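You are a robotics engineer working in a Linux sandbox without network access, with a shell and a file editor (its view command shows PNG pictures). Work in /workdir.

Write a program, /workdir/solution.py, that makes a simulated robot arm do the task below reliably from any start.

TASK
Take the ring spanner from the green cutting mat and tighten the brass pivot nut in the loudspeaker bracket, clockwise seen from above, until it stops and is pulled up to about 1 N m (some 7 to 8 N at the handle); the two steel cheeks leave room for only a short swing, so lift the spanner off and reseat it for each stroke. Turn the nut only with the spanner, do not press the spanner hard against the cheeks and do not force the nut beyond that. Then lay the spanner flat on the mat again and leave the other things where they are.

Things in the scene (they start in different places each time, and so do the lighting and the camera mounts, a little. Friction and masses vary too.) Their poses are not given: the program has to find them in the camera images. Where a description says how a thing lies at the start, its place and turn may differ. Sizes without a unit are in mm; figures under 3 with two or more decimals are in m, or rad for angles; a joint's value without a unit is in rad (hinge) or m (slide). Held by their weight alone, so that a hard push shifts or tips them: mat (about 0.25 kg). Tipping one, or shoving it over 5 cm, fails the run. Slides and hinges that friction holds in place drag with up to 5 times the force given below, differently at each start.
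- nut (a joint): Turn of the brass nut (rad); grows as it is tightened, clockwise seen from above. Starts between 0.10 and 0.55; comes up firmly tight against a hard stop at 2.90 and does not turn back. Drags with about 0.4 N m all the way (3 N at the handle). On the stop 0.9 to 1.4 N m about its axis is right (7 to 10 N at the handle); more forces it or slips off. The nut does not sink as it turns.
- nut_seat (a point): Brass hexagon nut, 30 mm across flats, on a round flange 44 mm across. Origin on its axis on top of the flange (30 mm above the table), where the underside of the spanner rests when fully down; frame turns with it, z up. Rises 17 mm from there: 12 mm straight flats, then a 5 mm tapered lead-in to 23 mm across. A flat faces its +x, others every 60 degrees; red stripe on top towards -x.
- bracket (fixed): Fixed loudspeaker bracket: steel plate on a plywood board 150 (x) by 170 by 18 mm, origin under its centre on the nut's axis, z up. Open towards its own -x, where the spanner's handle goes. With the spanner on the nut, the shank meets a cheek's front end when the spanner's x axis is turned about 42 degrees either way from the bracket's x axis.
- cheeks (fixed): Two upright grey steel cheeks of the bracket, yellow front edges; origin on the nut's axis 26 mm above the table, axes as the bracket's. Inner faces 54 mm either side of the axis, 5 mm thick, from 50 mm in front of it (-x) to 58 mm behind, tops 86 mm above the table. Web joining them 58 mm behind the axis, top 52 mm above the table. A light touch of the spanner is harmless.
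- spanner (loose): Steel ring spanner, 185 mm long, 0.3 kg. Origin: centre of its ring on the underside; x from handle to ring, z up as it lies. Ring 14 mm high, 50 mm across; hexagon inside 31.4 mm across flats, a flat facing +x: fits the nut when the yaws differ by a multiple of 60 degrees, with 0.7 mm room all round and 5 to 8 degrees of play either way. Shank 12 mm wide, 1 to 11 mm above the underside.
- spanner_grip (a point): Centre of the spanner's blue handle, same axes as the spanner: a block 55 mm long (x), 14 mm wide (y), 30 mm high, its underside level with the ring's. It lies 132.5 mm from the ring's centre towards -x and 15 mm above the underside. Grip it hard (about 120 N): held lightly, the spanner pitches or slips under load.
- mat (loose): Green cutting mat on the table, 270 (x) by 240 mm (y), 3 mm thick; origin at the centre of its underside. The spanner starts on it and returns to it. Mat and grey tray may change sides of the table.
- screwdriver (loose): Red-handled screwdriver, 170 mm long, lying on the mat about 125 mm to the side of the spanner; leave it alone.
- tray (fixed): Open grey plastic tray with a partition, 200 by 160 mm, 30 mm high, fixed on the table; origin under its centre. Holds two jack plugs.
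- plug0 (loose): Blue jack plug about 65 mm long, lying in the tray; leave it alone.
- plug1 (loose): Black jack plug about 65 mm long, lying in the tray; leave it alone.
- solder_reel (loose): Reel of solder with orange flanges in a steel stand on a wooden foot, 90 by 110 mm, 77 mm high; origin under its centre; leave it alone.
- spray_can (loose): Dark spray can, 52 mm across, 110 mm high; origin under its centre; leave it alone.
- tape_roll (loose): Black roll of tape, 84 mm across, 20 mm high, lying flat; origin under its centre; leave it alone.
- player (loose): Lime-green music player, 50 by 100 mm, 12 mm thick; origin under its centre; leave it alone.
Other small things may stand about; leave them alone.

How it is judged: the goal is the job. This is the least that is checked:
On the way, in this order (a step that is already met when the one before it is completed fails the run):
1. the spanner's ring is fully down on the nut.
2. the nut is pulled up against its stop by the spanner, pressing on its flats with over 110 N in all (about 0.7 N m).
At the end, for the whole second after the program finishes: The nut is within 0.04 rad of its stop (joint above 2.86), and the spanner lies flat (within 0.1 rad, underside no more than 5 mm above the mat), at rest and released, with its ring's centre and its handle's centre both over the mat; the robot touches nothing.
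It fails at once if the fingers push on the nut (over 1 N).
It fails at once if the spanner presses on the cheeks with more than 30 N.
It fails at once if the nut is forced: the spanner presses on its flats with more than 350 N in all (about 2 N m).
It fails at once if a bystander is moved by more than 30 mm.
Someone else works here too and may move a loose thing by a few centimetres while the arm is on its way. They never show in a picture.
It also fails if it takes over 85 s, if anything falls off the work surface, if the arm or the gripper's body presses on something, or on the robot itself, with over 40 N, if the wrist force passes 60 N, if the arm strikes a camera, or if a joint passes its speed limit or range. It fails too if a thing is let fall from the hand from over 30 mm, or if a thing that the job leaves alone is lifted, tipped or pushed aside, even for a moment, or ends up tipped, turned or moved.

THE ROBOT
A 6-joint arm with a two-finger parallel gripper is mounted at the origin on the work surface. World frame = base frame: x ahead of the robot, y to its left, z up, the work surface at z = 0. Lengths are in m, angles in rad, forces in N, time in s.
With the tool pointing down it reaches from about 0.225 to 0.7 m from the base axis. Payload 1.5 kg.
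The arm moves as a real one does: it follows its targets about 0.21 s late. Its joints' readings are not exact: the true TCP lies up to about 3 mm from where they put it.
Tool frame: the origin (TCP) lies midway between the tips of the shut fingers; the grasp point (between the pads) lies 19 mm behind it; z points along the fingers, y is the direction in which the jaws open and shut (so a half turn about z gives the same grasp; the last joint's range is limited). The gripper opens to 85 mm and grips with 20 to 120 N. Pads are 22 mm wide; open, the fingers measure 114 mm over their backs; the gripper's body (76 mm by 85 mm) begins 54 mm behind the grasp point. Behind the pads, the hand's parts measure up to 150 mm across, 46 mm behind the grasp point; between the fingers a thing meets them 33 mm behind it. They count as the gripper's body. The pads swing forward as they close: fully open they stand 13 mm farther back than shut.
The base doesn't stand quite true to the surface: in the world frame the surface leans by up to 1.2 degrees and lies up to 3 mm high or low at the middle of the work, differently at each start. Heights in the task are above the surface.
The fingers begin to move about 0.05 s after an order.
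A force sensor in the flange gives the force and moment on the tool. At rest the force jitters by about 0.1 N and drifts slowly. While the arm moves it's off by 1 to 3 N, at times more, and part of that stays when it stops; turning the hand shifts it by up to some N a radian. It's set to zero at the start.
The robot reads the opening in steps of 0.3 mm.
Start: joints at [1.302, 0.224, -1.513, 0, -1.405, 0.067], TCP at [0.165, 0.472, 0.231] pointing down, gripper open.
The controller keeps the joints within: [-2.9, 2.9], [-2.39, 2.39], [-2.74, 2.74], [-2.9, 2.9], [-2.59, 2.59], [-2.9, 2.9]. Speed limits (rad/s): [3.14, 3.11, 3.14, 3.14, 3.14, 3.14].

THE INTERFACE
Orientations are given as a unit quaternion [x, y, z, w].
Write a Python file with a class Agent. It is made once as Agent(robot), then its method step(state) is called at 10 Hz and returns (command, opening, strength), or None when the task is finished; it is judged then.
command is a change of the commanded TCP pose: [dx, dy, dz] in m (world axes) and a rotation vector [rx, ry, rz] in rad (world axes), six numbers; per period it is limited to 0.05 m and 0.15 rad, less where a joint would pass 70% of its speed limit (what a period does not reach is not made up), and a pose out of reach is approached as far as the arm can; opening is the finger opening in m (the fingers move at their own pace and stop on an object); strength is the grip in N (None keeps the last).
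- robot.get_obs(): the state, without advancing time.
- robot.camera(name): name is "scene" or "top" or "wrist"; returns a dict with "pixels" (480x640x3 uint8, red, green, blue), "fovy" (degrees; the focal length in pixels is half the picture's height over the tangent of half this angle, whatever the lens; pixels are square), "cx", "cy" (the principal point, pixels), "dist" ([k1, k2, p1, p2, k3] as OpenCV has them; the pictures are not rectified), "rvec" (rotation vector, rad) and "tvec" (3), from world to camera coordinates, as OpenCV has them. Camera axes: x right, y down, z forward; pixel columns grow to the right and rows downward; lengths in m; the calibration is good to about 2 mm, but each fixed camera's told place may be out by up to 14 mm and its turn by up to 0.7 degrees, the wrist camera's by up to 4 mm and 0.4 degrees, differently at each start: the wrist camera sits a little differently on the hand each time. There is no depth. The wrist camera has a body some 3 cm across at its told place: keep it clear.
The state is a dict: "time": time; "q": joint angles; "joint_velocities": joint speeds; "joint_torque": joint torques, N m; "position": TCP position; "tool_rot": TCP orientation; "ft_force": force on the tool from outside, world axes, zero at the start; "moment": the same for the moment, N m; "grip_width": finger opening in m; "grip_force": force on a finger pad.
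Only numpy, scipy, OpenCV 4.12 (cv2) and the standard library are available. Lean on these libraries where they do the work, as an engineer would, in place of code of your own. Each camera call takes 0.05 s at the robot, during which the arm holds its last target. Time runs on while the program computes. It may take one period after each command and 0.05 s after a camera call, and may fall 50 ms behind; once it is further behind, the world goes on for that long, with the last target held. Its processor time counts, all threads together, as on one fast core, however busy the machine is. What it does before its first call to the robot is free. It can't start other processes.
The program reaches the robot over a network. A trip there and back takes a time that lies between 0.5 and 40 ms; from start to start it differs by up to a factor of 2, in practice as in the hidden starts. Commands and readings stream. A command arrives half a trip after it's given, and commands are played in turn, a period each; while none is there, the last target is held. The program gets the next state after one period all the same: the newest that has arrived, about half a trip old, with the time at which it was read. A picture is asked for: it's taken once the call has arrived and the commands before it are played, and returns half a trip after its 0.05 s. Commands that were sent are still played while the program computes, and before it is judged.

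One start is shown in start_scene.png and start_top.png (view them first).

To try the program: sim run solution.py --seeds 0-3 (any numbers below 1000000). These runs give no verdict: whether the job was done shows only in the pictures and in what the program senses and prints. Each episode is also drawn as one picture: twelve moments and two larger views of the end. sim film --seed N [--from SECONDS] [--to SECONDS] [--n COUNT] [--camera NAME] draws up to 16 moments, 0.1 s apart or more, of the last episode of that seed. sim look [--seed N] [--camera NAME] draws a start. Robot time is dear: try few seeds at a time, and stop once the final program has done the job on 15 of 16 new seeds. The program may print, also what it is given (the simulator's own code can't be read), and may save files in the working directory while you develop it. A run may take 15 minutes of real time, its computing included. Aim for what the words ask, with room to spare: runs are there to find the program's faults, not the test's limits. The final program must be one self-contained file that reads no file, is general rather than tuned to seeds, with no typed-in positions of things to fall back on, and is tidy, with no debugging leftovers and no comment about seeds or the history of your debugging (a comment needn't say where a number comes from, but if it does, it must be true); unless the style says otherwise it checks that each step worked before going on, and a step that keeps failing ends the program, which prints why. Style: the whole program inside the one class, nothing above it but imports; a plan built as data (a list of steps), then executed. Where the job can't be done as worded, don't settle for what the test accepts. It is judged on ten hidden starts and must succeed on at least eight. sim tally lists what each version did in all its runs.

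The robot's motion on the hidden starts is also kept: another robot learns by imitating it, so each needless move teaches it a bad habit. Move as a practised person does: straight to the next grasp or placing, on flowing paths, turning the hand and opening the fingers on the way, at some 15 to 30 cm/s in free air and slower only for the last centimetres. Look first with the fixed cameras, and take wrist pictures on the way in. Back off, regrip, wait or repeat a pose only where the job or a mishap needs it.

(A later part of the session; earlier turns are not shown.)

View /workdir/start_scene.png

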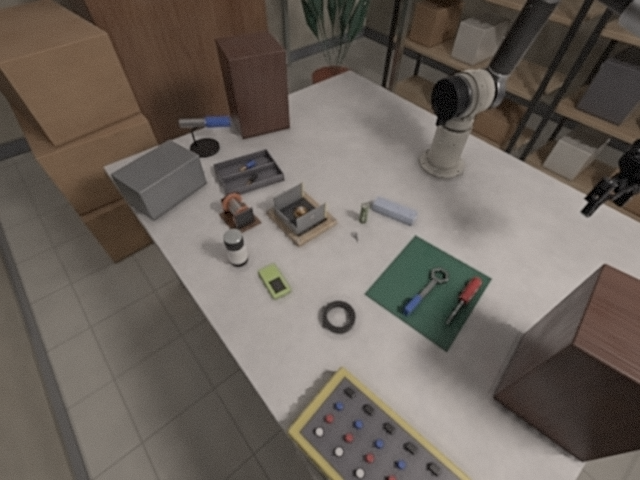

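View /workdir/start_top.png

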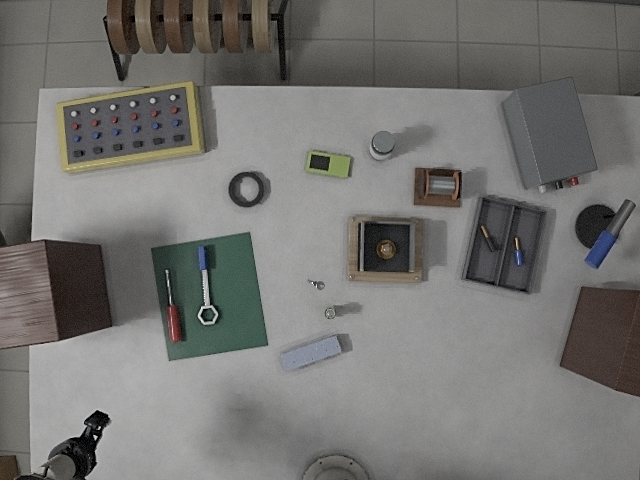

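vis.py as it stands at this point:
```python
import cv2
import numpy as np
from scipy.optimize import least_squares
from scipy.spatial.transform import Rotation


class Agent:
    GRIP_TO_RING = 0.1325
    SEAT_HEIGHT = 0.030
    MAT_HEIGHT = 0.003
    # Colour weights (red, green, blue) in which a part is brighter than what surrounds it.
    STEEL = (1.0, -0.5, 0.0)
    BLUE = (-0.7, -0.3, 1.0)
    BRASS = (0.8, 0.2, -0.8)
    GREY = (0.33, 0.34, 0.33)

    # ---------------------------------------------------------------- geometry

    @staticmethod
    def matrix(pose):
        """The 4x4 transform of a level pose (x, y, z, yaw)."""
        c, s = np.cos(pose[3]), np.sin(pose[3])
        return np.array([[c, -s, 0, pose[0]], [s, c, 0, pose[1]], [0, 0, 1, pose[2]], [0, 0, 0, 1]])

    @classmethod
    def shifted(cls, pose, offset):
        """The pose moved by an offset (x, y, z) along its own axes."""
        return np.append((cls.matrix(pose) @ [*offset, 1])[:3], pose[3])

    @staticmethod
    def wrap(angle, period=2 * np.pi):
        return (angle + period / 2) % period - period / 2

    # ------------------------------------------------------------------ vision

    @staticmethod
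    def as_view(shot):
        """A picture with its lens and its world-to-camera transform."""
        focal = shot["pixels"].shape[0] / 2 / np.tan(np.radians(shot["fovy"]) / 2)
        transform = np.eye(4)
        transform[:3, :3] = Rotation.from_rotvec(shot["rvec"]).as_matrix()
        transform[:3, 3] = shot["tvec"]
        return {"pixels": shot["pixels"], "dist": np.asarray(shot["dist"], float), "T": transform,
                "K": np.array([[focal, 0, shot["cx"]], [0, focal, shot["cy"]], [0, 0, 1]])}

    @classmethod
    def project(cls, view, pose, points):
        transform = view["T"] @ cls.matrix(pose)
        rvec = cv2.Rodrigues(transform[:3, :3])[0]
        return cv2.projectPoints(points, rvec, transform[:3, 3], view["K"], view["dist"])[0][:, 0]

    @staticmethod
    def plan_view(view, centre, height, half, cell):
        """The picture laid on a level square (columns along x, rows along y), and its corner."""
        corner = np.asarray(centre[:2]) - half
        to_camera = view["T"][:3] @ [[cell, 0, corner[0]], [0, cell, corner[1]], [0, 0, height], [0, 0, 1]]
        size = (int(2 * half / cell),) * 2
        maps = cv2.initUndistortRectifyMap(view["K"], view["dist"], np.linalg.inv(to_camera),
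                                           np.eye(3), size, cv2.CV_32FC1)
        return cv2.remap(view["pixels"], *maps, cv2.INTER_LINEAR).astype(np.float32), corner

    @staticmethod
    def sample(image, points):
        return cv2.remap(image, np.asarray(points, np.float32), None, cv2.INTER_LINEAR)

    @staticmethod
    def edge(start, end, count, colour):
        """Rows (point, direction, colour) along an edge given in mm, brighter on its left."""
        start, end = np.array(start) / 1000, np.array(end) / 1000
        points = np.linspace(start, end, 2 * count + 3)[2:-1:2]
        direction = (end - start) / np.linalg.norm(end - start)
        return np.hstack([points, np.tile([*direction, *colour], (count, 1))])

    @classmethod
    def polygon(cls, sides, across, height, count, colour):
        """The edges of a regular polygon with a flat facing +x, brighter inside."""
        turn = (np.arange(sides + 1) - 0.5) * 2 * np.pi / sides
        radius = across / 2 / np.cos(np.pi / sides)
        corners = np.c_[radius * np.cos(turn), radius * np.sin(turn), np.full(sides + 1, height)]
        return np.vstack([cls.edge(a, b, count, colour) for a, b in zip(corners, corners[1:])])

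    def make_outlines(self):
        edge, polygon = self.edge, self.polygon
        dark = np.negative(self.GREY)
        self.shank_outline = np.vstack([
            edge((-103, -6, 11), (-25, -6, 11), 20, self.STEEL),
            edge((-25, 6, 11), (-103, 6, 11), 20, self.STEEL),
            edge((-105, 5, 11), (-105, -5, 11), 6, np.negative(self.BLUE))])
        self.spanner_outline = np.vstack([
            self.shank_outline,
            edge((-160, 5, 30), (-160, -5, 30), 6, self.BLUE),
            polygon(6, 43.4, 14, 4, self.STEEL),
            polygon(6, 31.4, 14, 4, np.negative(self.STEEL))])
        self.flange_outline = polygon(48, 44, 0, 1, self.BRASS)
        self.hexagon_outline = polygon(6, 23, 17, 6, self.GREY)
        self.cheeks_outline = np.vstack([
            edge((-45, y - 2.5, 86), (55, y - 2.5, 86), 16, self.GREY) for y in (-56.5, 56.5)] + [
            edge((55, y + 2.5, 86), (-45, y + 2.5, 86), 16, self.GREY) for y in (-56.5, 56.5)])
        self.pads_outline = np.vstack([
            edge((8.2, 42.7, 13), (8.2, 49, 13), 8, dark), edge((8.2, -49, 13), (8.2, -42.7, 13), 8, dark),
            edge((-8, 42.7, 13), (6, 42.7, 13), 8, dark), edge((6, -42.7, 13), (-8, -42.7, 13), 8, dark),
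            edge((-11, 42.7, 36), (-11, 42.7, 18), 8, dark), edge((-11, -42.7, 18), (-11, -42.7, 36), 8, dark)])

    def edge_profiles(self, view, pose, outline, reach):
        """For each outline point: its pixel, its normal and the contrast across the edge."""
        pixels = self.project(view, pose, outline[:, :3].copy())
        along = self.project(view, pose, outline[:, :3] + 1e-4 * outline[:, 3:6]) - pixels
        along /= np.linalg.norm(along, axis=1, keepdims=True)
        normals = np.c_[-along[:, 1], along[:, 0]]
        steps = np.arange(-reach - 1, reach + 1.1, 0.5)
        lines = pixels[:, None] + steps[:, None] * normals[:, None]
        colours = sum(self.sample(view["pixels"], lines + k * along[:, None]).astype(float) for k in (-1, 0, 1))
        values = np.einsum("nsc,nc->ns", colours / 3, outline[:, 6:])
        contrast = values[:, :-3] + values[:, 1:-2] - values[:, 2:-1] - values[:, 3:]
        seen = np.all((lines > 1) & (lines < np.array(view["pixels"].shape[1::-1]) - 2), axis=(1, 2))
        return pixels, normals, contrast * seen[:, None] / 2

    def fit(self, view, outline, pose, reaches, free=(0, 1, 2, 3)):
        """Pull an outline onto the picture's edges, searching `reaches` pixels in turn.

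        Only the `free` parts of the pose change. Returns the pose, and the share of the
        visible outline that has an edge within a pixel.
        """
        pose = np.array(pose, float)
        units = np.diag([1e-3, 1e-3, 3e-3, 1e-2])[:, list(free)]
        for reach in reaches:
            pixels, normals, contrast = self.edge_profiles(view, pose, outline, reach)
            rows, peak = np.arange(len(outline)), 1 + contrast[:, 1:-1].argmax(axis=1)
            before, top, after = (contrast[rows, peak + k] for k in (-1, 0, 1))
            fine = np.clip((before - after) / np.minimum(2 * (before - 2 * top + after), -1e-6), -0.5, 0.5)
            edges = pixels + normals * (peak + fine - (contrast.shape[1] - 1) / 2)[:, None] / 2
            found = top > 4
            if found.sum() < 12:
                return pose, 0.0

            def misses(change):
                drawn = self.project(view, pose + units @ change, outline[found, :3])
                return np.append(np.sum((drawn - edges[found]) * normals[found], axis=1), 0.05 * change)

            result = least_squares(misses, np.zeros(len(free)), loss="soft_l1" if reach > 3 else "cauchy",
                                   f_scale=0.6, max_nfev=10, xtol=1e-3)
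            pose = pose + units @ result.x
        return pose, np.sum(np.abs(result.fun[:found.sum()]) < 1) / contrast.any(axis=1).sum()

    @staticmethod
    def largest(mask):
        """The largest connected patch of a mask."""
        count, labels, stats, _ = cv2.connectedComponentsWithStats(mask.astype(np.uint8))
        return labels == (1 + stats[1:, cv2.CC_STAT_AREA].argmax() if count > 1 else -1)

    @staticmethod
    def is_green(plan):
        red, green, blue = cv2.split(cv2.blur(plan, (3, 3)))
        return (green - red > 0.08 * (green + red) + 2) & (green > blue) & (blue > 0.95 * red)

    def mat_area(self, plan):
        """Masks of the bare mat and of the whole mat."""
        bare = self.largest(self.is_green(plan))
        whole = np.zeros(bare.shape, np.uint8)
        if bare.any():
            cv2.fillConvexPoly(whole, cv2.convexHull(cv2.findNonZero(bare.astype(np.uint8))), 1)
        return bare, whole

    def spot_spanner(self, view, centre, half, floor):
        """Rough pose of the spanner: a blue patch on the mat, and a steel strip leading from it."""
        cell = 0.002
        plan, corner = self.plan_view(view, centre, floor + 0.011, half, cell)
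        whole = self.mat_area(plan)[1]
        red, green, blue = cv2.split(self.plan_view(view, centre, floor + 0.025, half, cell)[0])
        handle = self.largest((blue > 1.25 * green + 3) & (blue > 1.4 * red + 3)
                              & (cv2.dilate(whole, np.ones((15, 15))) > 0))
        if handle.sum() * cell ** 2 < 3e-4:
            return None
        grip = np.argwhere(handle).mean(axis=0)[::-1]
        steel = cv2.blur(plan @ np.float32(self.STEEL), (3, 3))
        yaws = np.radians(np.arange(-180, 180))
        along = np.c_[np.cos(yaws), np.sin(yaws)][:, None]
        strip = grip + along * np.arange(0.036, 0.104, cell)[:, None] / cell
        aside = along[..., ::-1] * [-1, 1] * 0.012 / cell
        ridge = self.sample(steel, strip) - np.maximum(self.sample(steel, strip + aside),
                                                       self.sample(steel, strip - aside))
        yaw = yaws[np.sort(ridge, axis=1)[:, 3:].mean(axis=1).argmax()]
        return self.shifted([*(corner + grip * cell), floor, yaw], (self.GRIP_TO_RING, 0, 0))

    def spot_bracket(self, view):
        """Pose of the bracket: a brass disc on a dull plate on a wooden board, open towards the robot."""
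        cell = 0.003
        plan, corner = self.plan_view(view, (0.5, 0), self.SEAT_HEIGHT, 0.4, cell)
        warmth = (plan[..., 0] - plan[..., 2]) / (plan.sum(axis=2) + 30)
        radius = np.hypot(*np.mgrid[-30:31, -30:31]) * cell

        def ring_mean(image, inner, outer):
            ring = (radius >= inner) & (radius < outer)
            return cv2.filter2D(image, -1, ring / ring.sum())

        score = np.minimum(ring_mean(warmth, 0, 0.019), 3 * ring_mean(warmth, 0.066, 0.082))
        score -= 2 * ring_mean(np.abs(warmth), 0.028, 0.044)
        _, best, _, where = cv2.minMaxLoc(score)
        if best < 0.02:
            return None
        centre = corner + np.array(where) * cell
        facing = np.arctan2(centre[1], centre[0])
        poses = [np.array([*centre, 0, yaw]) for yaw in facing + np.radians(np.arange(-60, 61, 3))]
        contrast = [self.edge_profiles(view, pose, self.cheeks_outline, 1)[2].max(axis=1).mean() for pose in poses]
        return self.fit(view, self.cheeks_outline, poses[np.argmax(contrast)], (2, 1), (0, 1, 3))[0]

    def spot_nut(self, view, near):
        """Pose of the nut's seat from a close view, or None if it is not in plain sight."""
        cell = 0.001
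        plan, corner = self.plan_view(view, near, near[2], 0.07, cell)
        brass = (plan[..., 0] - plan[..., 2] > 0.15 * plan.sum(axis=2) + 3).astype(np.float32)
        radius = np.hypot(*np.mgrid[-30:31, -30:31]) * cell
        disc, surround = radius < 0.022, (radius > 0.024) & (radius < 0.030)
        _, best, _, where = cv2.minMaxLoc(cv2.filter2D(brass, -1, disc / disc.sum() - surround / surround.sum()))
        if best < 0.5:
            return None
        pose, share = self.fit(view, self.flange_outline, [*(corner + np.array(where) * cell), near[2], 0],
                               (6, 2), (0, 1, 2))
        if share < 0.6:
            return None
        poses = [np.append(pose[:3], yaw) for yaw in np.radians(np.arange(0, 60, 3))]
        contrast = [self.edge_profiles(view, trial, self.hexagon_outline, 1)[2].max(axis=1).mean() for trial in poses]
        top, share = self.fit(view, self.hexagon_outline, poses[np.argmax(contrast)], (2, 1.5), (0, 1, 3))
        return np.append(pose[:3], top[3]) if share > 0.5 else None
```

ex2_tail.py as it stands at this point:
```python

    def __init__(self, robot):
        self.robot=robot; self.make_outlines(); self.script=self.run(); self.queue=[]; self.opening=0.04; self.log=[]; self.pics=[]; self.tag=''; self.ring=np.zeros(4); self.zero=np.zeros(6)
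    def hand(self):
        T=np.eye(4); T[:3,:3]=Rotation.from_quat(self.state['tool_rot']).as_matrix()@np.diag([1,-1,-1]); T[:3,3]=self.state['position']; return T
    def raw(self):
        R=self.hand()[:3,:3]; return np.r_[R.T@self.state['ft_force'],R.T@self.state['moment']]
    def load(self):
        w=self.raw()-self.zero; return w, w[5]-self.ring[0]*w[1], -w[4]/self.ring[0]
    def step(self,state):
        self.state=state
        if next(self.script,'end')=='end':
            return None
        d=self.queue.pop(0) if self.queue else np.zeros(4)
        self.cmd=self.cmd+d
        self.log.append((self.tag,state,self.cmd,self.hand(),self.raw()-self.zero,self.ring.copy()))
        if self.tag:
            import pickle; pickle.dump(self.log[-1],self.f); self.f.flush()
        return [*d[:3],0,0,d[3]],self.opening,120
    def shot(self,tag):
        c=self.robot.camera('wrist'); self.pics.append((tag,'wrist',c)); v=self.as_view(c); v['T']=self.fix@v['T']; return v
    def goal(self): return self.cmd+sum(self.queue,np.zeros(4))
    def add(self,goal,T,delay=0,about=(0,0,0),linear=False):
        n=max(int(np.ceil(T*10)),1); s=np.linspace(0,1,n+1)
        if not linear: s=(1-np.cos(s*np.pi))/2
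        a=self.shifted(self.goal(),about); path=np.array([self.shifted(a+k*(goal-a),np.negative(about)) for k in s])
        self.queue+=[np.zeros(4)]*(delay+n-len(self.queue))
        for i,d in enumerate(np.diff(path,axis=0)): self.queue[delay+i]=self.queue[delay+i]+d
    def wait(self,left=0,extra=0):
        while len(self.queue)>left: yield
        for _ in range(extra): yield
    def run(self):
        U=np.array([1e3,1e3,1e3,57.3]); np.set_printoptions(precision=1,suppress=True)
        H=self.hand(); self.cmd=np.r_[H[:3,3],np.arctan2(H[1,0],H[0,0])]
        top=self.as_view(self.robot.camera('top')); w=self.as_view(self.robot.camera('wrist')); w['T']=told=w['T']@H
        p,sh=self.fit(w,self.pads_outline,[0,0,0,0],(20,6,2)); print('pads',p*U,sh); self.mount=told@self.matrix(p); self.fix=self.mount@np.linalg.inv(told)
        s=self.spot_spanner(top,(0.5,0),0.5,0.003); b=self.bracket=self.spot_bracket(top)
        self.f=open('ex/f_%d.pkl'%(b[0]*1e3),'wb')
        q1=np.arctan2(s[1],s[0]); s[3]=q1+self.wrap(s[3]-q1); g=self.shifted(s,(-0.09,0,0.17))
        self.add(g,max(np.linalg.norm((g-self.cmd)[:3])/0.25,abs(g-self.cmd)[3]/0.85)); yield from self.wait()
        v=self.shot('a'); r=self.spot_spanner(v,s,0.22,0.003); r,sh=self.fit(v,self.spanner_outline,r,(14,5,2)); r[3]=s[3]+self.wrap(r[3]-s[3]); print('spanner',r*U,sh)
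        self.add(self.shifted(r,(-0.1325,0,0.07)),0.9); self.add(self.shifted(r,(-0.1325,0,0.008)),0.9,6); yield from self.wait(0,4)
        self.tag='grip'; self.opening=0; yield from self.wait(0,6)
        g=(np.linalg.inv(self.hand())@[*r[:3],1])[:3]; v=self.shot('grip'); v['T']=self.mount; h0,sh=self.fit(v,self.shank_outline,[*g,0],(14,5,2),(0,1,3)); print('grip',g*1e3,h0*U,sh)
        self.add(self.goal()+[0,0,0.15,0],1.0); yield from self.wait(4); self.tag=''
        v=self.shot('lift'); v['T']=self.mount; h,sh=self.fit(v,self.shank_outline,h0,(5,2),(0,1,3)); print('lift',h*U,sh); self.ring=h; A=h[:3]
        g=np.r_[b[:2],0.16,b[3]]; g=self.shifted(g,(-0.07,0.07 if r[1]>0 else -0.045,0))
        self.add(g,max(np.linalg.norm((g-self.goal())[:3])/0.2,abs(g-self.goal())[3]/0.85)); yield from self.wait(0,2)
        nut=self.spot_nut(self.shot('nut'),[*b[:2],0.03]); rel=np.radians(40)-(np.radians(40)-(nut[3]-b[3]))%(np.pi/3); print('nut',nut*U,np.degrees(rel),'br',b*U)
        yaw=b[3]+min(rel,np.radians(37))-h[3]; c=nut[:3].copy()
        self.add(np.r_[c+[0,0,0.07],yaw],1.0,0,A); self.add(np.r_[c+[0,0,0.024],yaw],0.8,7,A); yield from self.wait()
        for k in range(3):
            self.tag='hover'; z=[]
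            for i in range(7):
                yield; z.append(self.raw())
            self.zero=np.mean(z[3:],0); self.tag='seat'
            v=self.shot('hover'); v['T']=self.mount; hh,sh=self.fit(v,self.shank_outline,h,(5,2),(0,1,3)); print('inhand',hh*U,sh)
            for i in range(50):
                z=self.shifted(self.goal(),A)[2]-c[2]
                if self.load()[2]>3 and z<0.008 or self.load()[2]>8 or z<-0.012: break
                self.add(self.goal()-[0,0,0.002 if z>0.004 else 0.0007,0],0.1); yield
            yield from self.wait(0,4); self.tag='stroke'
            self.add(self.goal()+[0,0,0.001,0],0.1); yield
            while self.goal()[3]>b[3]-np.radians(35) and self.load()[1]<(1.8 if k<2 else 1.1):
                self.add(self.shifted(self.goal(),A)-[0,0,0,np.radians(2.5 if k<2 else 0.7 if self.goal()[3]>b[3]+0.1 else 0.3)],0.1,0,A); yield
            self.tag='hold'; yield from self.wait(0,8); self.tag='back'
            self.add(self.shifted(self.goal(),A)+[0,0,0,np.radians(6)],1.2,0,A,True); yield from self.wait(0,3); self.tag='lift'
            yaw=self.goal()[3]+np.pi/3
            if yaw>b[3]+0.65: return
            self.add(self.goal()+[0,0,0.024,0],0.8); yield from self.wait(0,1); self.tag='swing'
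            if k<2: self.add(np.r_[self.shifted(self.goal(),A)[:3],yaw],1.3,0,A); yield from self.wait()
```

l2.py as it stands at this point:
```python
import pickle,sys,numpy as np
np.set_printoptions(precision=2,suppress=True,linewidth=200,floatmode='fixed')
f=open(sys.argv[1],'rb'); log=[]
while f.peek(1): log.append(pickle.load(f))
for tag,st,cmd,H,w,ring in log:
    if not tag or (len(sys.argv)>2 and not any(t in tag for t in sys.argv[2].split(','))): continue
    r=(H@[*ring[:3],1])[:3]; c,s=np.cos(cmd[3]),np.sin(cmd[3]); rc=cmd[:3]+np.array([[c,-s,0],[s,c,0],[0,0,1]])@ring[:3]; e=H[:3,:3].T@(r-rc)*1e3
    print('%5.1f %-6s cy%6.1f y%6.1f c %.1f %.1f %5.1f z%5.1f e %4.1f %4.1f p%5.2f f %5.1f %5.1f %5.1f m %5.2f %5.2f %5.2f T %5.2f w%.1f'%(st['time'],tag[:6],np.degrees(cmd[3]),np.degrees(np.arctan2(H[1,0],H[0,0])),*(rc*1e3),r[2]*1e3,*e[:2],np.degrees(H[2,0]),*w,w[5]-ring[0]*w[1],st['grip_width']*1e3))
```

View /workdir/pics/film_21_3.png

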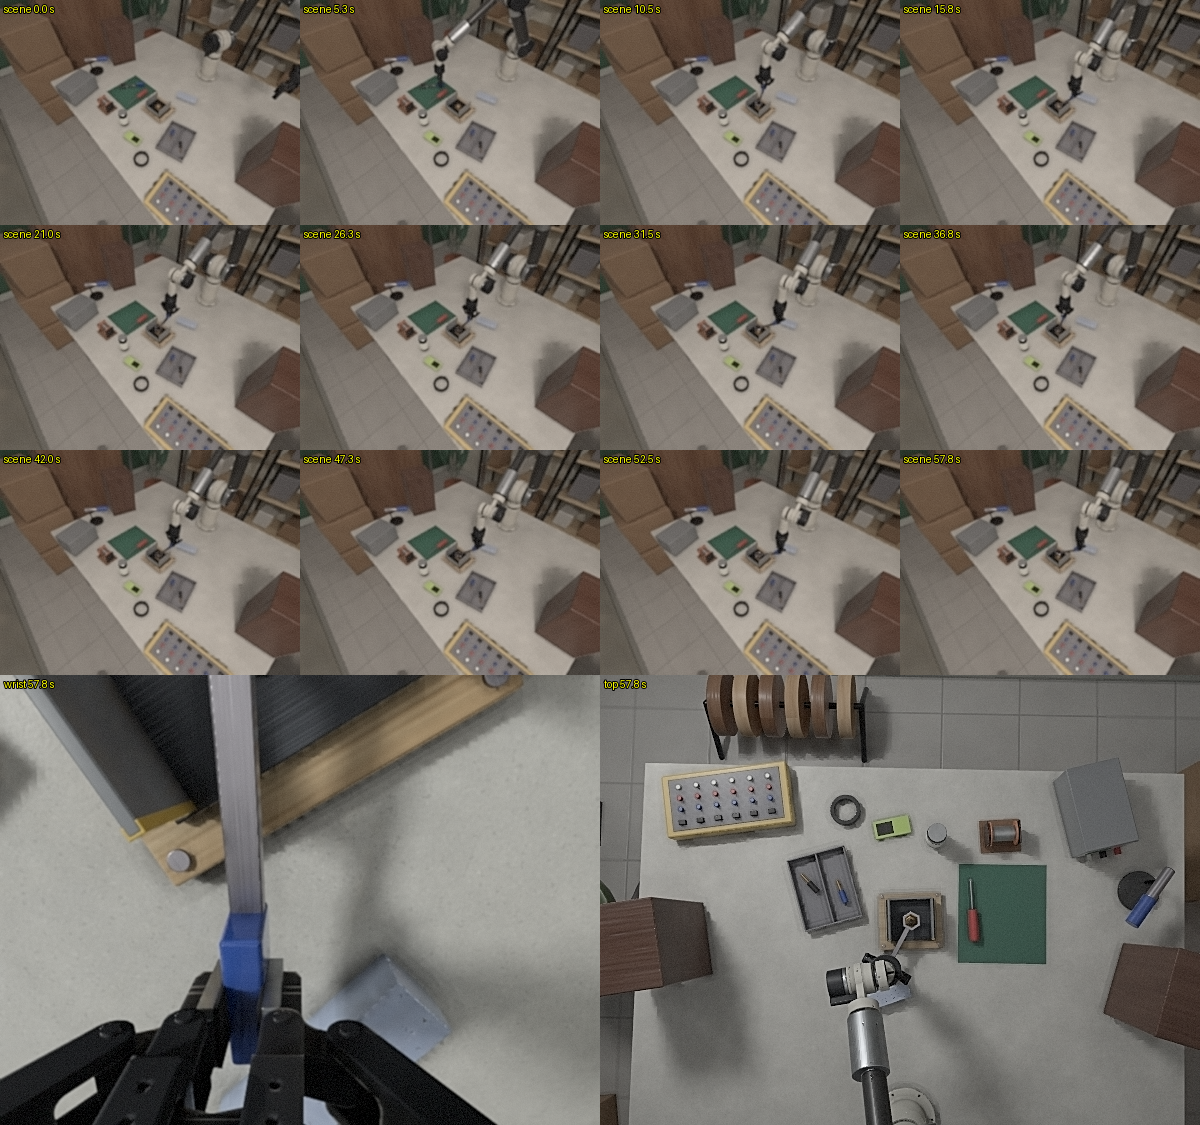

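```bash
cd /workdir; rm ex/f_*; python3 - <<'E'
s=open('vis.py').read()
s=s.replace("(-103, -6, 11), (-25, -6, 11)","(-103, -5.8, 11), (-25, -5.8, 11)").replace("(-25, 6, 11), (-103, 6, 11)","(-25, 5.8, 11), (-103, 5.8, 11)")
open('vis.py','w').write(s)
s=open('ex2_tail.py').read()
s=s.replace("w[5]-self.ring[0]*w[1], -w[4]/self.ring[0]","w[5]-self.ring[0]*w[3]/0.2, w[2]")
i=s.index("        g=np.r_[b[:2],0.16,b[3]]")
s=s[:i]+'''        look=self.shifted(np.r_[b[:2],0.16,b[3]],(-0.07,0.07 if r[1]>0 else -0.045,0)); drag=0; done=False
        for k in range(5):
            g=look; self.tag=''
            self.add(g,max(np.linalg.norm((g-self.goal())[:3])/0.2,abs(g-self.goal())[3]/0.85)); yield from self.wait(0,2)
            v=self.shot('nut'); nut=self.spot_nut(v,[*b[:2],0.03]); rel=np.radians(42)-(np.radians(42)-(nut[3]-b[3]))%(np.pi/3)
            an=nut[3]+np.arange(6)*np.pi/3; px=self.project(v,np.r_[nut[:3],0],np.c_[0.0095*np.cos(an),0.0095*np.sin(an),0*an+0.017]); col=self.sample(v['pixels'],px[None])[0].astype(float)
            print('nut',nut*U,'rel %.1f abs %.1f stripe %.1f'%(np.degrees(rel),np.degrees(rel+b[3]),np.degrees(self.wrap(an[(col[:,0]/col[:,1]).argmax()]-b[3]))),'br %.1f'%np.degrees(b[3]))
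            if done or k==3: return
            yaw=b[3]+min(rel,np.radians(37))-h[3]; c=nut[:3].copy()
            self.add(np.r_[c+[0,0,0.07],yaw],0.9,0,A); self.add(np.r_[c+[0,0,0.022],yaw],0.8,6,A); yield from self.wait()
            self.tag='hover'; z=[]
            for i in range(5):
                yield; z.append(self.raw())
            self.zero=np.mean(z[2:],0); self.tag='seat'
            v=self.shot('hover'); v['T']=self.mount; hh,sh=self.fit(v,self.shank_outline,h,(5,2),(0,1,3)); print('inhand',hh*U,sh)
            for i in range(50):
                z=self.shifted(self.goal(),A)[2]-c[2]
                if self.load()[2]>2 or z<-0.012: break
                self.add(self.goal()-[0,0,0.0025 if z>0.002 else 0.0007,0],0.1); yield
            zc=(self.hand()@[*A,1])[2]; print('contact',(zc-c[2])*1e3)
            self.add(self.goal()+[0,0,zc+0.0007-self.shifted(self.goal(),A)[2],0],0.1); yield from self.wait(0,2); self.tag='stroke'; Ts=[]
            while self.goal()[3]>b[3]-np.radians(36):
                Ts.append(self.load()[1])
                if Ts[-1]>(1.7 if k==0 else max(1.1,drag+0.3)): done=True; break
                self.add(self.shifted(self.goal(),A)-[0,0,0,np.radians(3 if k<2 else 1)],0.1,0,A); yield
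            if k==0: drag=np.median(Ts[-5:])
            self.tag='hold'; yield from self.wait(0,5); print('end yaw %.1f T %.2f drag %.2f'%(np.degrees(self.cmd[3]),self.load()[1],drag)); self.tag='back'
            self.add(self.shifted(self.goal(),A)+[0,0,0,np.radians(8)],0.8,0,A,True); yield from self.wait(0,2); self.tag='lift'
            self.add(self.goal()+[0,0,0.024,0],0.7); self.add(self.goal()+[0,0,0.08,0],0.7,6); yield from self.wait(2)
'''
open('ex2_tail.py','w').write(s)
s=open('l2.py').read().replace("w[5]-ring[0]*w[1]","w[5]-ring[0]*w[3]/0.2")
open('l2.py','w').write(s)
E
cat vis.py ex2_tail.py > ex2.py; sim run ex2.py --seeds 1-3; ls ex
```

```text
seed 1: ran (37.95 s)
  peaks (forces smoothed over 0.04 s; joint_speed as a share of its limit): {'wrist_N': 22.66, 'joint_speed': 0.47}
  printed:
    pads [-1.4  2.9 -0.   0.4] 1.0
    spanner [609.1 145.3   1.6   6.3] 0.9375
    grip [132.1  -0.4  -9.1] [131.7  -0.5  -9.1  -0.4] 0.7272727272727273
    lift [131.7  -0.2  -9.1  -0. ] 0.5681818181818182
    nut [532.1 -30.1  29.1  29.5] rel 11.5 abs 29.5 stripe -48.5 br 18.0
    inhand [131.9  -0.8  -9.1  -0.9] 0.5909090909090909
    contact -0.11293540768991112
    end yaw -18.5 T 0.94 drag 0.92
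    nut [532.  -30.1  29.2  50.3] rel 32.3 abs 50.3 stripe -87.7 br 18.0
    inhand [132.   -0.6  -9.1  -0.8] 0.5909090909090909
    contact 0.03822523955064605
    end yaw -18.7 T 0.89 drag 0.92
    nut [532.  -30.1  29.1  50.4] rel 32.5 abs 50.4 stripe -147.5 br 18.0
    inhand [131.9  -0.6  -9.1  -0.8] 0.5909090909090909
    contact 0.5793681417309814
    end yaw -3.6 T 2.30 drag 0.92
    nut [532.  -30.1  29.1   7.9] rel -10.0 abs 7.9 stripe 170.0 br 18.0
seed 2: stopped at 22.31 s: the program stopped with an error, or used up its computing time (22.31 s)
  peaks (forces smoothed over 0.04 s; joint_speed as a share of its limit): {'wrist_N': 16.86, 'joint_speed': 0.46}
  printed:
    Traceback (most recent call last):
      File "/workdir/ex2.py", line 236, in step
        if next(self.script,'end')=='end':
           ~~~~^^^^^^^^^^^^^^^^^^^
      File "/workdir/ex2.py", line 275, in run
        v=self.shot('nut'); nut=self.spot_nut(v,[*b[:2],0.03]); rel=np.radians(42)-(np.radians(42)-(nut[3]-b[3]))%(np.pi/3)
                                                                                                    ~~~^^^
    TypeError: 'NoneType' object is not subscriptable
    pads [-2.8 -0.4 -1.4 -0. ] 1.0
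    spanner [ 412.  -287.5   -4.3 -189.8] 0.91
    grip [132.8   0.2  -8.9] [131.8  -0.2  -8.9  -0.2] 0.8913043478260869
    lift [131.8  -0.3  -8.9  -0.2] 0.9782608695652174
    nut [563.4   8.3  28.1   8.3] rel 24.9 abs 8.3 stripe -35.1 br -16.6
    inhand [131.8  -0.   -8.9  -0.5] 0.6521739130434783
    contact -1.9391454522917142
    end yaw -54.5 T 1.88 drag 0.95
seed 3: ran (41.79 s)
  peaks (forces smoothed over 0.04 s; joint_speed as a share of its limit): {'wrist_N': 23.81, 'joint_speed': 0.48}
  printed:
    pads [0.5 0.  1.  0.3] 1.0
    spanner [ 568.8 -333.8   -3.7  -39.8] 0.92
    grip [132.3  -0.4  -9.1] [132.8  -0.1  -9.1  -0.3] 1.0
    lift [132.9  -0.1  -9.1  -0.2] 0.9523809523809523
    nut [521.3  -4.2  25.7  31.5] rel 28.3 abs 31.5 stripe -31.7 br 3.1
    inhand [133.   -0.2  -9.1  -0.5] 0.5714285714285714
    contact -2.448423133788839
    end yaw -34.3 T 0.87 drag 0.94
    nut [521.3  -4.   25.   35.1] rel 32.0 abs 35.1 stripe -88.0 br 3.1
    inhand [133.   -0.2  -9.1  -0.4] 0.5714285714285714
    contact -1.230672452408238
    end yaw -33.7 T 0.87 drag 0.94
    nut [521.3  -4.   25.2  35.7] rel 32.6 abs 35.7 stripe -147.4 br 3.1
    inhand [133.1  -0.1  -9.1  -0.4] 0.5714285714285714
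    contact -1.2456265545221432
    end yaw -19.1 T 1.83 drag 0.94
    nut [521.3  -3.9  24.9  53.8] rel -9.3 abs -6.2 stripe 170.7 br 3.1
seed 1 drawn, picture: /workdir/pics/film_24_1.png
seed 2 drawn, picture: /workdir/pics/film_24_2.png
seed 3 drawn, picture: /workdir/pics/film_24_3.png
3 run
e_524_14.pkl
e_524_6.pkl
e_580_14.pkl
f_523.pkl
f_579.pkl
```

```bash
cd /workdir; python3 l2.py ex/f_579.pkl stroke,hold,back,lift| cut -c1-30,45-; echo; python3 l2.py ex/f_523.pkl seat,stroke,hold,back | cut -c1-30,45- | tail -n 125
```

View /workdir/pics/film_24_2.png

```text
 16.6 stroke cy   5.5 y   8.5 6.9 z 25.5 e  0.2  0.2 p 0.00 f  -3.2   0.2   6.6 m  0.14 -0.10  0.07 T -0.02 w11.8
 16.7 stroke cy   2.5 y   8.5 6.9 z 25.5 e  0.2  0.2 p 0.00 f  -3.2  -0.6   6.5 m  0.08 -0.07  0.04 T -0.01 w11.8
 16.8 stroke cy  -0.5 y   7.6 6.9 z 25.3 e  0.1  0.2 p-0.06 f  -5.6  -0.4   7.3 m  0.19  0.18  0.14 T  0.01 w11.8
 16.9 stroke cy  -3.5 y   5.6 6.9 z 25.1 e -0.1  0.3 p-0.15 f  -8.1  -1.1   8.5 m  0.19  0.46  0.14 T  0.01 w11.8
 17.0 stroke cy  -6.5 y   3.0 6.9 z 25.0 e -0.4  0.5 p-0.19 f  -7.9  -1.6   7.2 m  0.14  0.57  0.15 T  0.06 w11.8
 17.1 stroke cy  -9.5 y   0.4 6.9 z 25.1 e -0.4 -0.0 p-0.20 f  -8.6  -5.7   7.1 m -0.66  0.54  0.43 T  0.86 w11.8
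 17.2 stroke cy -12.5 y  -2.6 6.9 z 25.3 e -0.4 -0.2 p-0.16 f   0.3  -4.1   5.9 m -0.56 -0.84  0.49 T  0.85 w11.8
 17.3 stroke cy -15.5 y  -5.5 6.9 z 25.7 e -0.5 -0.4 p-0.03 f   7.5  -3.4   4.2 m -0.39 -2.09  0.60 T  0.85 w11.8
 17.4 stroke cy -18.5 y  -8.4 6.9 z 26.9 e -0.3 -0.4 p 0.11 f   6.1  -4.2  -1.3 m -0.41 -1.39  0.61 T  0.89 w11.8
 17.5 stroke cy -21.5 y -11.4 6.9 z 27.3 e -0.2 -0.4 p 0.20 f   5.5  -3.2  -0.6 m -0.43 -1.07  0.64 T  0.92 w11.8
 17.6 stroke cy -24.5 y -14.4 6.9 z 27.1 e -0.2 -0.4 p 0.23 f   2.6  -4.3   1.3 m -0.41 -0.69  0.65 T  0.92 w11.8
 17.7 stroke cy -27.5 y -17.4 6.9 z 27.1 e -0.2 -0.4 p 0.23 f   2.4  -4.0   0.6 m -0.35 -0.73  0.69 T  0.92 w11.8
 17.8 stroke cy -30.5 y -20.4 6.9 z 27.1 e -0.1 -0.4 p 0.22 f   2.9  -3.3   1.5 m -0.32 -0.69  0.73 T  0.94 w11.8
 17.9 stroke cy -33.5 y -23.4 6.9 z 27.1 e -0.1 -0.4 p 0.22 f   2.0  -4.1   1.5 m -0.27 -0.66  0.76 T  0.93 w11.8
 18.0 stroke cy -36.5 y -26.4 6.9 z 27.1 e -0.1 -0.5 p 0.21 f   2.3  -4.2   2.9 m -0.24 -0.61  0.78 T  0.94 w11.8
 18.1 stroke cy -39.5 y -29.4 6.9 z 27.1 e -0.2 -0.5 p 0.21 f   1.6  -2.4   2.5 m -0.19 -0.54  0.82 T  0.95 w11.8
 18.2 stroke cy -42.5 y -32.3 6.9 z 27.1 e -0.2 -0.5 p 0.20 f   1.8  -2.4   2.9 m -0.18 -0.48  0.84 T  0.95 w11.8
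 18.3 stroke cy -45.5 y -35.3 6.9 z 27.1 e -0.2 -0.5 p 0.20 f   1.2  -2.5   2.7 m -0.12 -0.42  0.87 T  0.95 w11.8
 18.4 stroke cy -48.5 y -38.3 6.9 z 27.1 e -0.2 -0.5 p 0.19 f   0.1  -2.3   4.1 m -0.09 -0.32  0.89 T  0.95 w11.8
 18.5 stroke cy -51.5 y -41.3 6.9 z 27.1 e -0.2 -0.5 p 0.19 f  -0.5  -2.2   2.3 m -0.07 -0.22  0.91 T  0.95 w11.8
 18.6 stroke cy -54.5 y -44.3 6.9 z 27.1 e -0.2 -0.4 p 0.19 f  -0.9  -2.6   3.2 m -0.04 -0.13  0.93 T  0.96 w11.8
 18.7 hold   cy -54.5 y -47.3 6.9 z 27.1 e -0.2 -0.4 p 0.19 f  -1.9  -1.7   3.5 m -0.01 -0.03  0.94 T  0.95 w11.8
 18.8 hold   cy -54.5 y -50.2 6.9 z 27.1 e -0.2 -0.3 p 0.19 f  -2.0  -1.8   4.1 m -0.05  0.08  0.91 T  0.94 w11.8
 18.9 hold   cy -54.5 y -52.3 6.9 z 26.9 e -0.3 -0.1 p 0.18 f  -1.7  -3.0   5.2 m -0.18 -0.03  0.81 T  0.93 w11.8
 19.0 hold   cy -54.5 y -53.4 6.9 z 27.0 e -0.3 -0.4 p 0.16 f  -2.3  -5.1   3.9 m -0.43  0.00  1.01 T  1.29 w11.8
 19.1 hold   cy -54.5 y -53.9 6.9 z 27.0 e -0.3 -1.1 p 0.12 f  -4.3  -6.9   4.4 m -0.73  0.38  1.26 T  1.74 w11.8
 19.2 back   cy -53.5 y -54.0 6.9 z 26.9 e -0.3 -1.3 p 0.11 f  -4.4  -7.4   5.2 m -0.85  0.39  1.32 T  1.88 w11.8
 19.3 back   cy -52.5 y -54.1 6.9 z 26.9 e -0.3 -1.4 p 0.11 f  -4.4  -7.4   5.2 m -0.85  0.38  1.33 T  1.89 w11.8
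 19.4 back   cy -51.5 y -54.0 6.9 z 26.9 e -0.3 -1.2 p 0.11 f  -4.7  -7.4   5.3 m -0.88  0.38  1.18 T  1.76 w11.8
 19.5 back   cy -50.5 y -53.4 6.9 z 26.9 e -0.3  0.2 p 0.10 f  -4.5  -9.0   5.6 m -1.19  0.36  0.68 T  1.47 w11.8
 19.6 back   cy -49.5 y -52.5 6.9 z 26.7 e -0.4  1.3 p 0.10 f   4.0  -3.8   4.1 m -0.12 -1.22  0.18 T  0.26 w11.8
 19.7 back   cy -48.5 y -51.5 6.9 z 26.9 e -0.4  1.7 p 0.13 f   6.1  -2.8   2.6 m -0.09 -1.43  0.09 T  0.15 w11.8
 19.8 back   cy -47.5 y -50.6 6.9 z 27.1 e -0.3  1.7 p 0.14 f   5.5  -1.7   1.5 m -0.01 -1.28  0.04 T  0.05 w11.8
 19.9 back   cy -46.5 y -49.6 6.9 z 27.1 e -0.4  1.8 p 0.14 f   4.7  -1.0   1.3 m -0.00 -1.13 -0.02 T -0.01 w11.8
 20.0 back   cy -46.5 y -48.5 6.9 z 27.1 e -0.5  1.7 p 0.10 f   3.8  -1.2   2.0 m  0.07 -1.08  0.02 T -0.03 w11.8
 20.1 back   cy -46.5 y -47.6 6.9 z 27.2 e -0.6  1.4 p 0.04 f   3.2  -0.3   1.0 m  0.20 -0.88  0.11 T -0.02 w11.8
 20.2 lift   cy -46.5 y -47.0 8.1 z 27.3 e -0.6  1.0 p 0.01 f   2.3   1.3   0.3 m  0.36 -0.67  0.24 T  0.00 w11.8
 20.3 lift   cy -46.5 y -46.7 1.4 z 27.4 e -0.6  0.9 p-0.01 f   2.0   0.9   0.5 m  0.43 -0.51  0.29 T  0.01 w11.8
 20.4 lift   cy -46.5 y -46.6 6.2 z 27.6 e -0.5  0.8 p-0.02 f   1.2   0.9  -0.3 m  0.43 -0.33  0.28 T -0.00 w11.8
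 20.5 lift   cy -46.5 y -46.6 1.6 z 28.6 e -0.4  1.0 p 0.01 f   0.6  -0.3  -1.6 m  0.16 -0.05  0.10 T -0.00 w11.8
 20.6 lift   cy -46.5 y -46.5 6.4 z 31.1 e -0.4  0.7 p 0.01 f   0.9   1.3  -1.2 m  0.44 -0.20  0.31 T  0.02 w11.5
 20.7 lift   cy -46.5 y -46.5 9.7 z 34.6 e -0.7 -0.1 p-0.01 f   5.1   2.6  -2.4 m  0.89 -0.91  0.62 T  0.03 w11.5
 20.8 lift   cy -46.5 y -46.5 4.9 z 39.1 e -0.7 -0.5 p-0.02 f   4.1   3.0  -1.8 m  0.96 -0.78  0.66 T  0.03 w11.5
 20.9 lift   cy -46.5 y -46.5 6.0 z 43.1 e -1.5 -1.9 p-0.15 f   0.5  -0.3  -0.1 m  0.17 -0.22  0.12 T  0.01 w11.5
 21.0 lift   cy -46.5 y -46.5 2.0 z 47.3 e -1.6 -2.2 p-0.20 f  -0.6  -0.5  -1.2 m  0.00  0.01 -0.01 T -0.02 w11.5
 21.1 lift   cy -46.5 y -46.5 9.8 z 54.1 e -1.2 -1.4 p-0.18 f  -0.2  -1.9  -1.4 m  0.01 -0.01 -0.00 T -0.01 w11.5
 21.2 lift   cy -46.5 y -46.5 5.8 z 65.1 e -0.8 -0.8 p-0.15 f  -1.7  -1.3  -1.7 m  0.02  0.00 -0.01 T -0.02 w11.5

Traceback (most recent call last):
  File "/workdir/l2.py", line 4, in <module>
    while f.peek(1): log.append(pickle.load(f))
                                ~~~~~~~~~~~^^^
_pickle.UnpicklingError: invalid load key, '\x00'.
```

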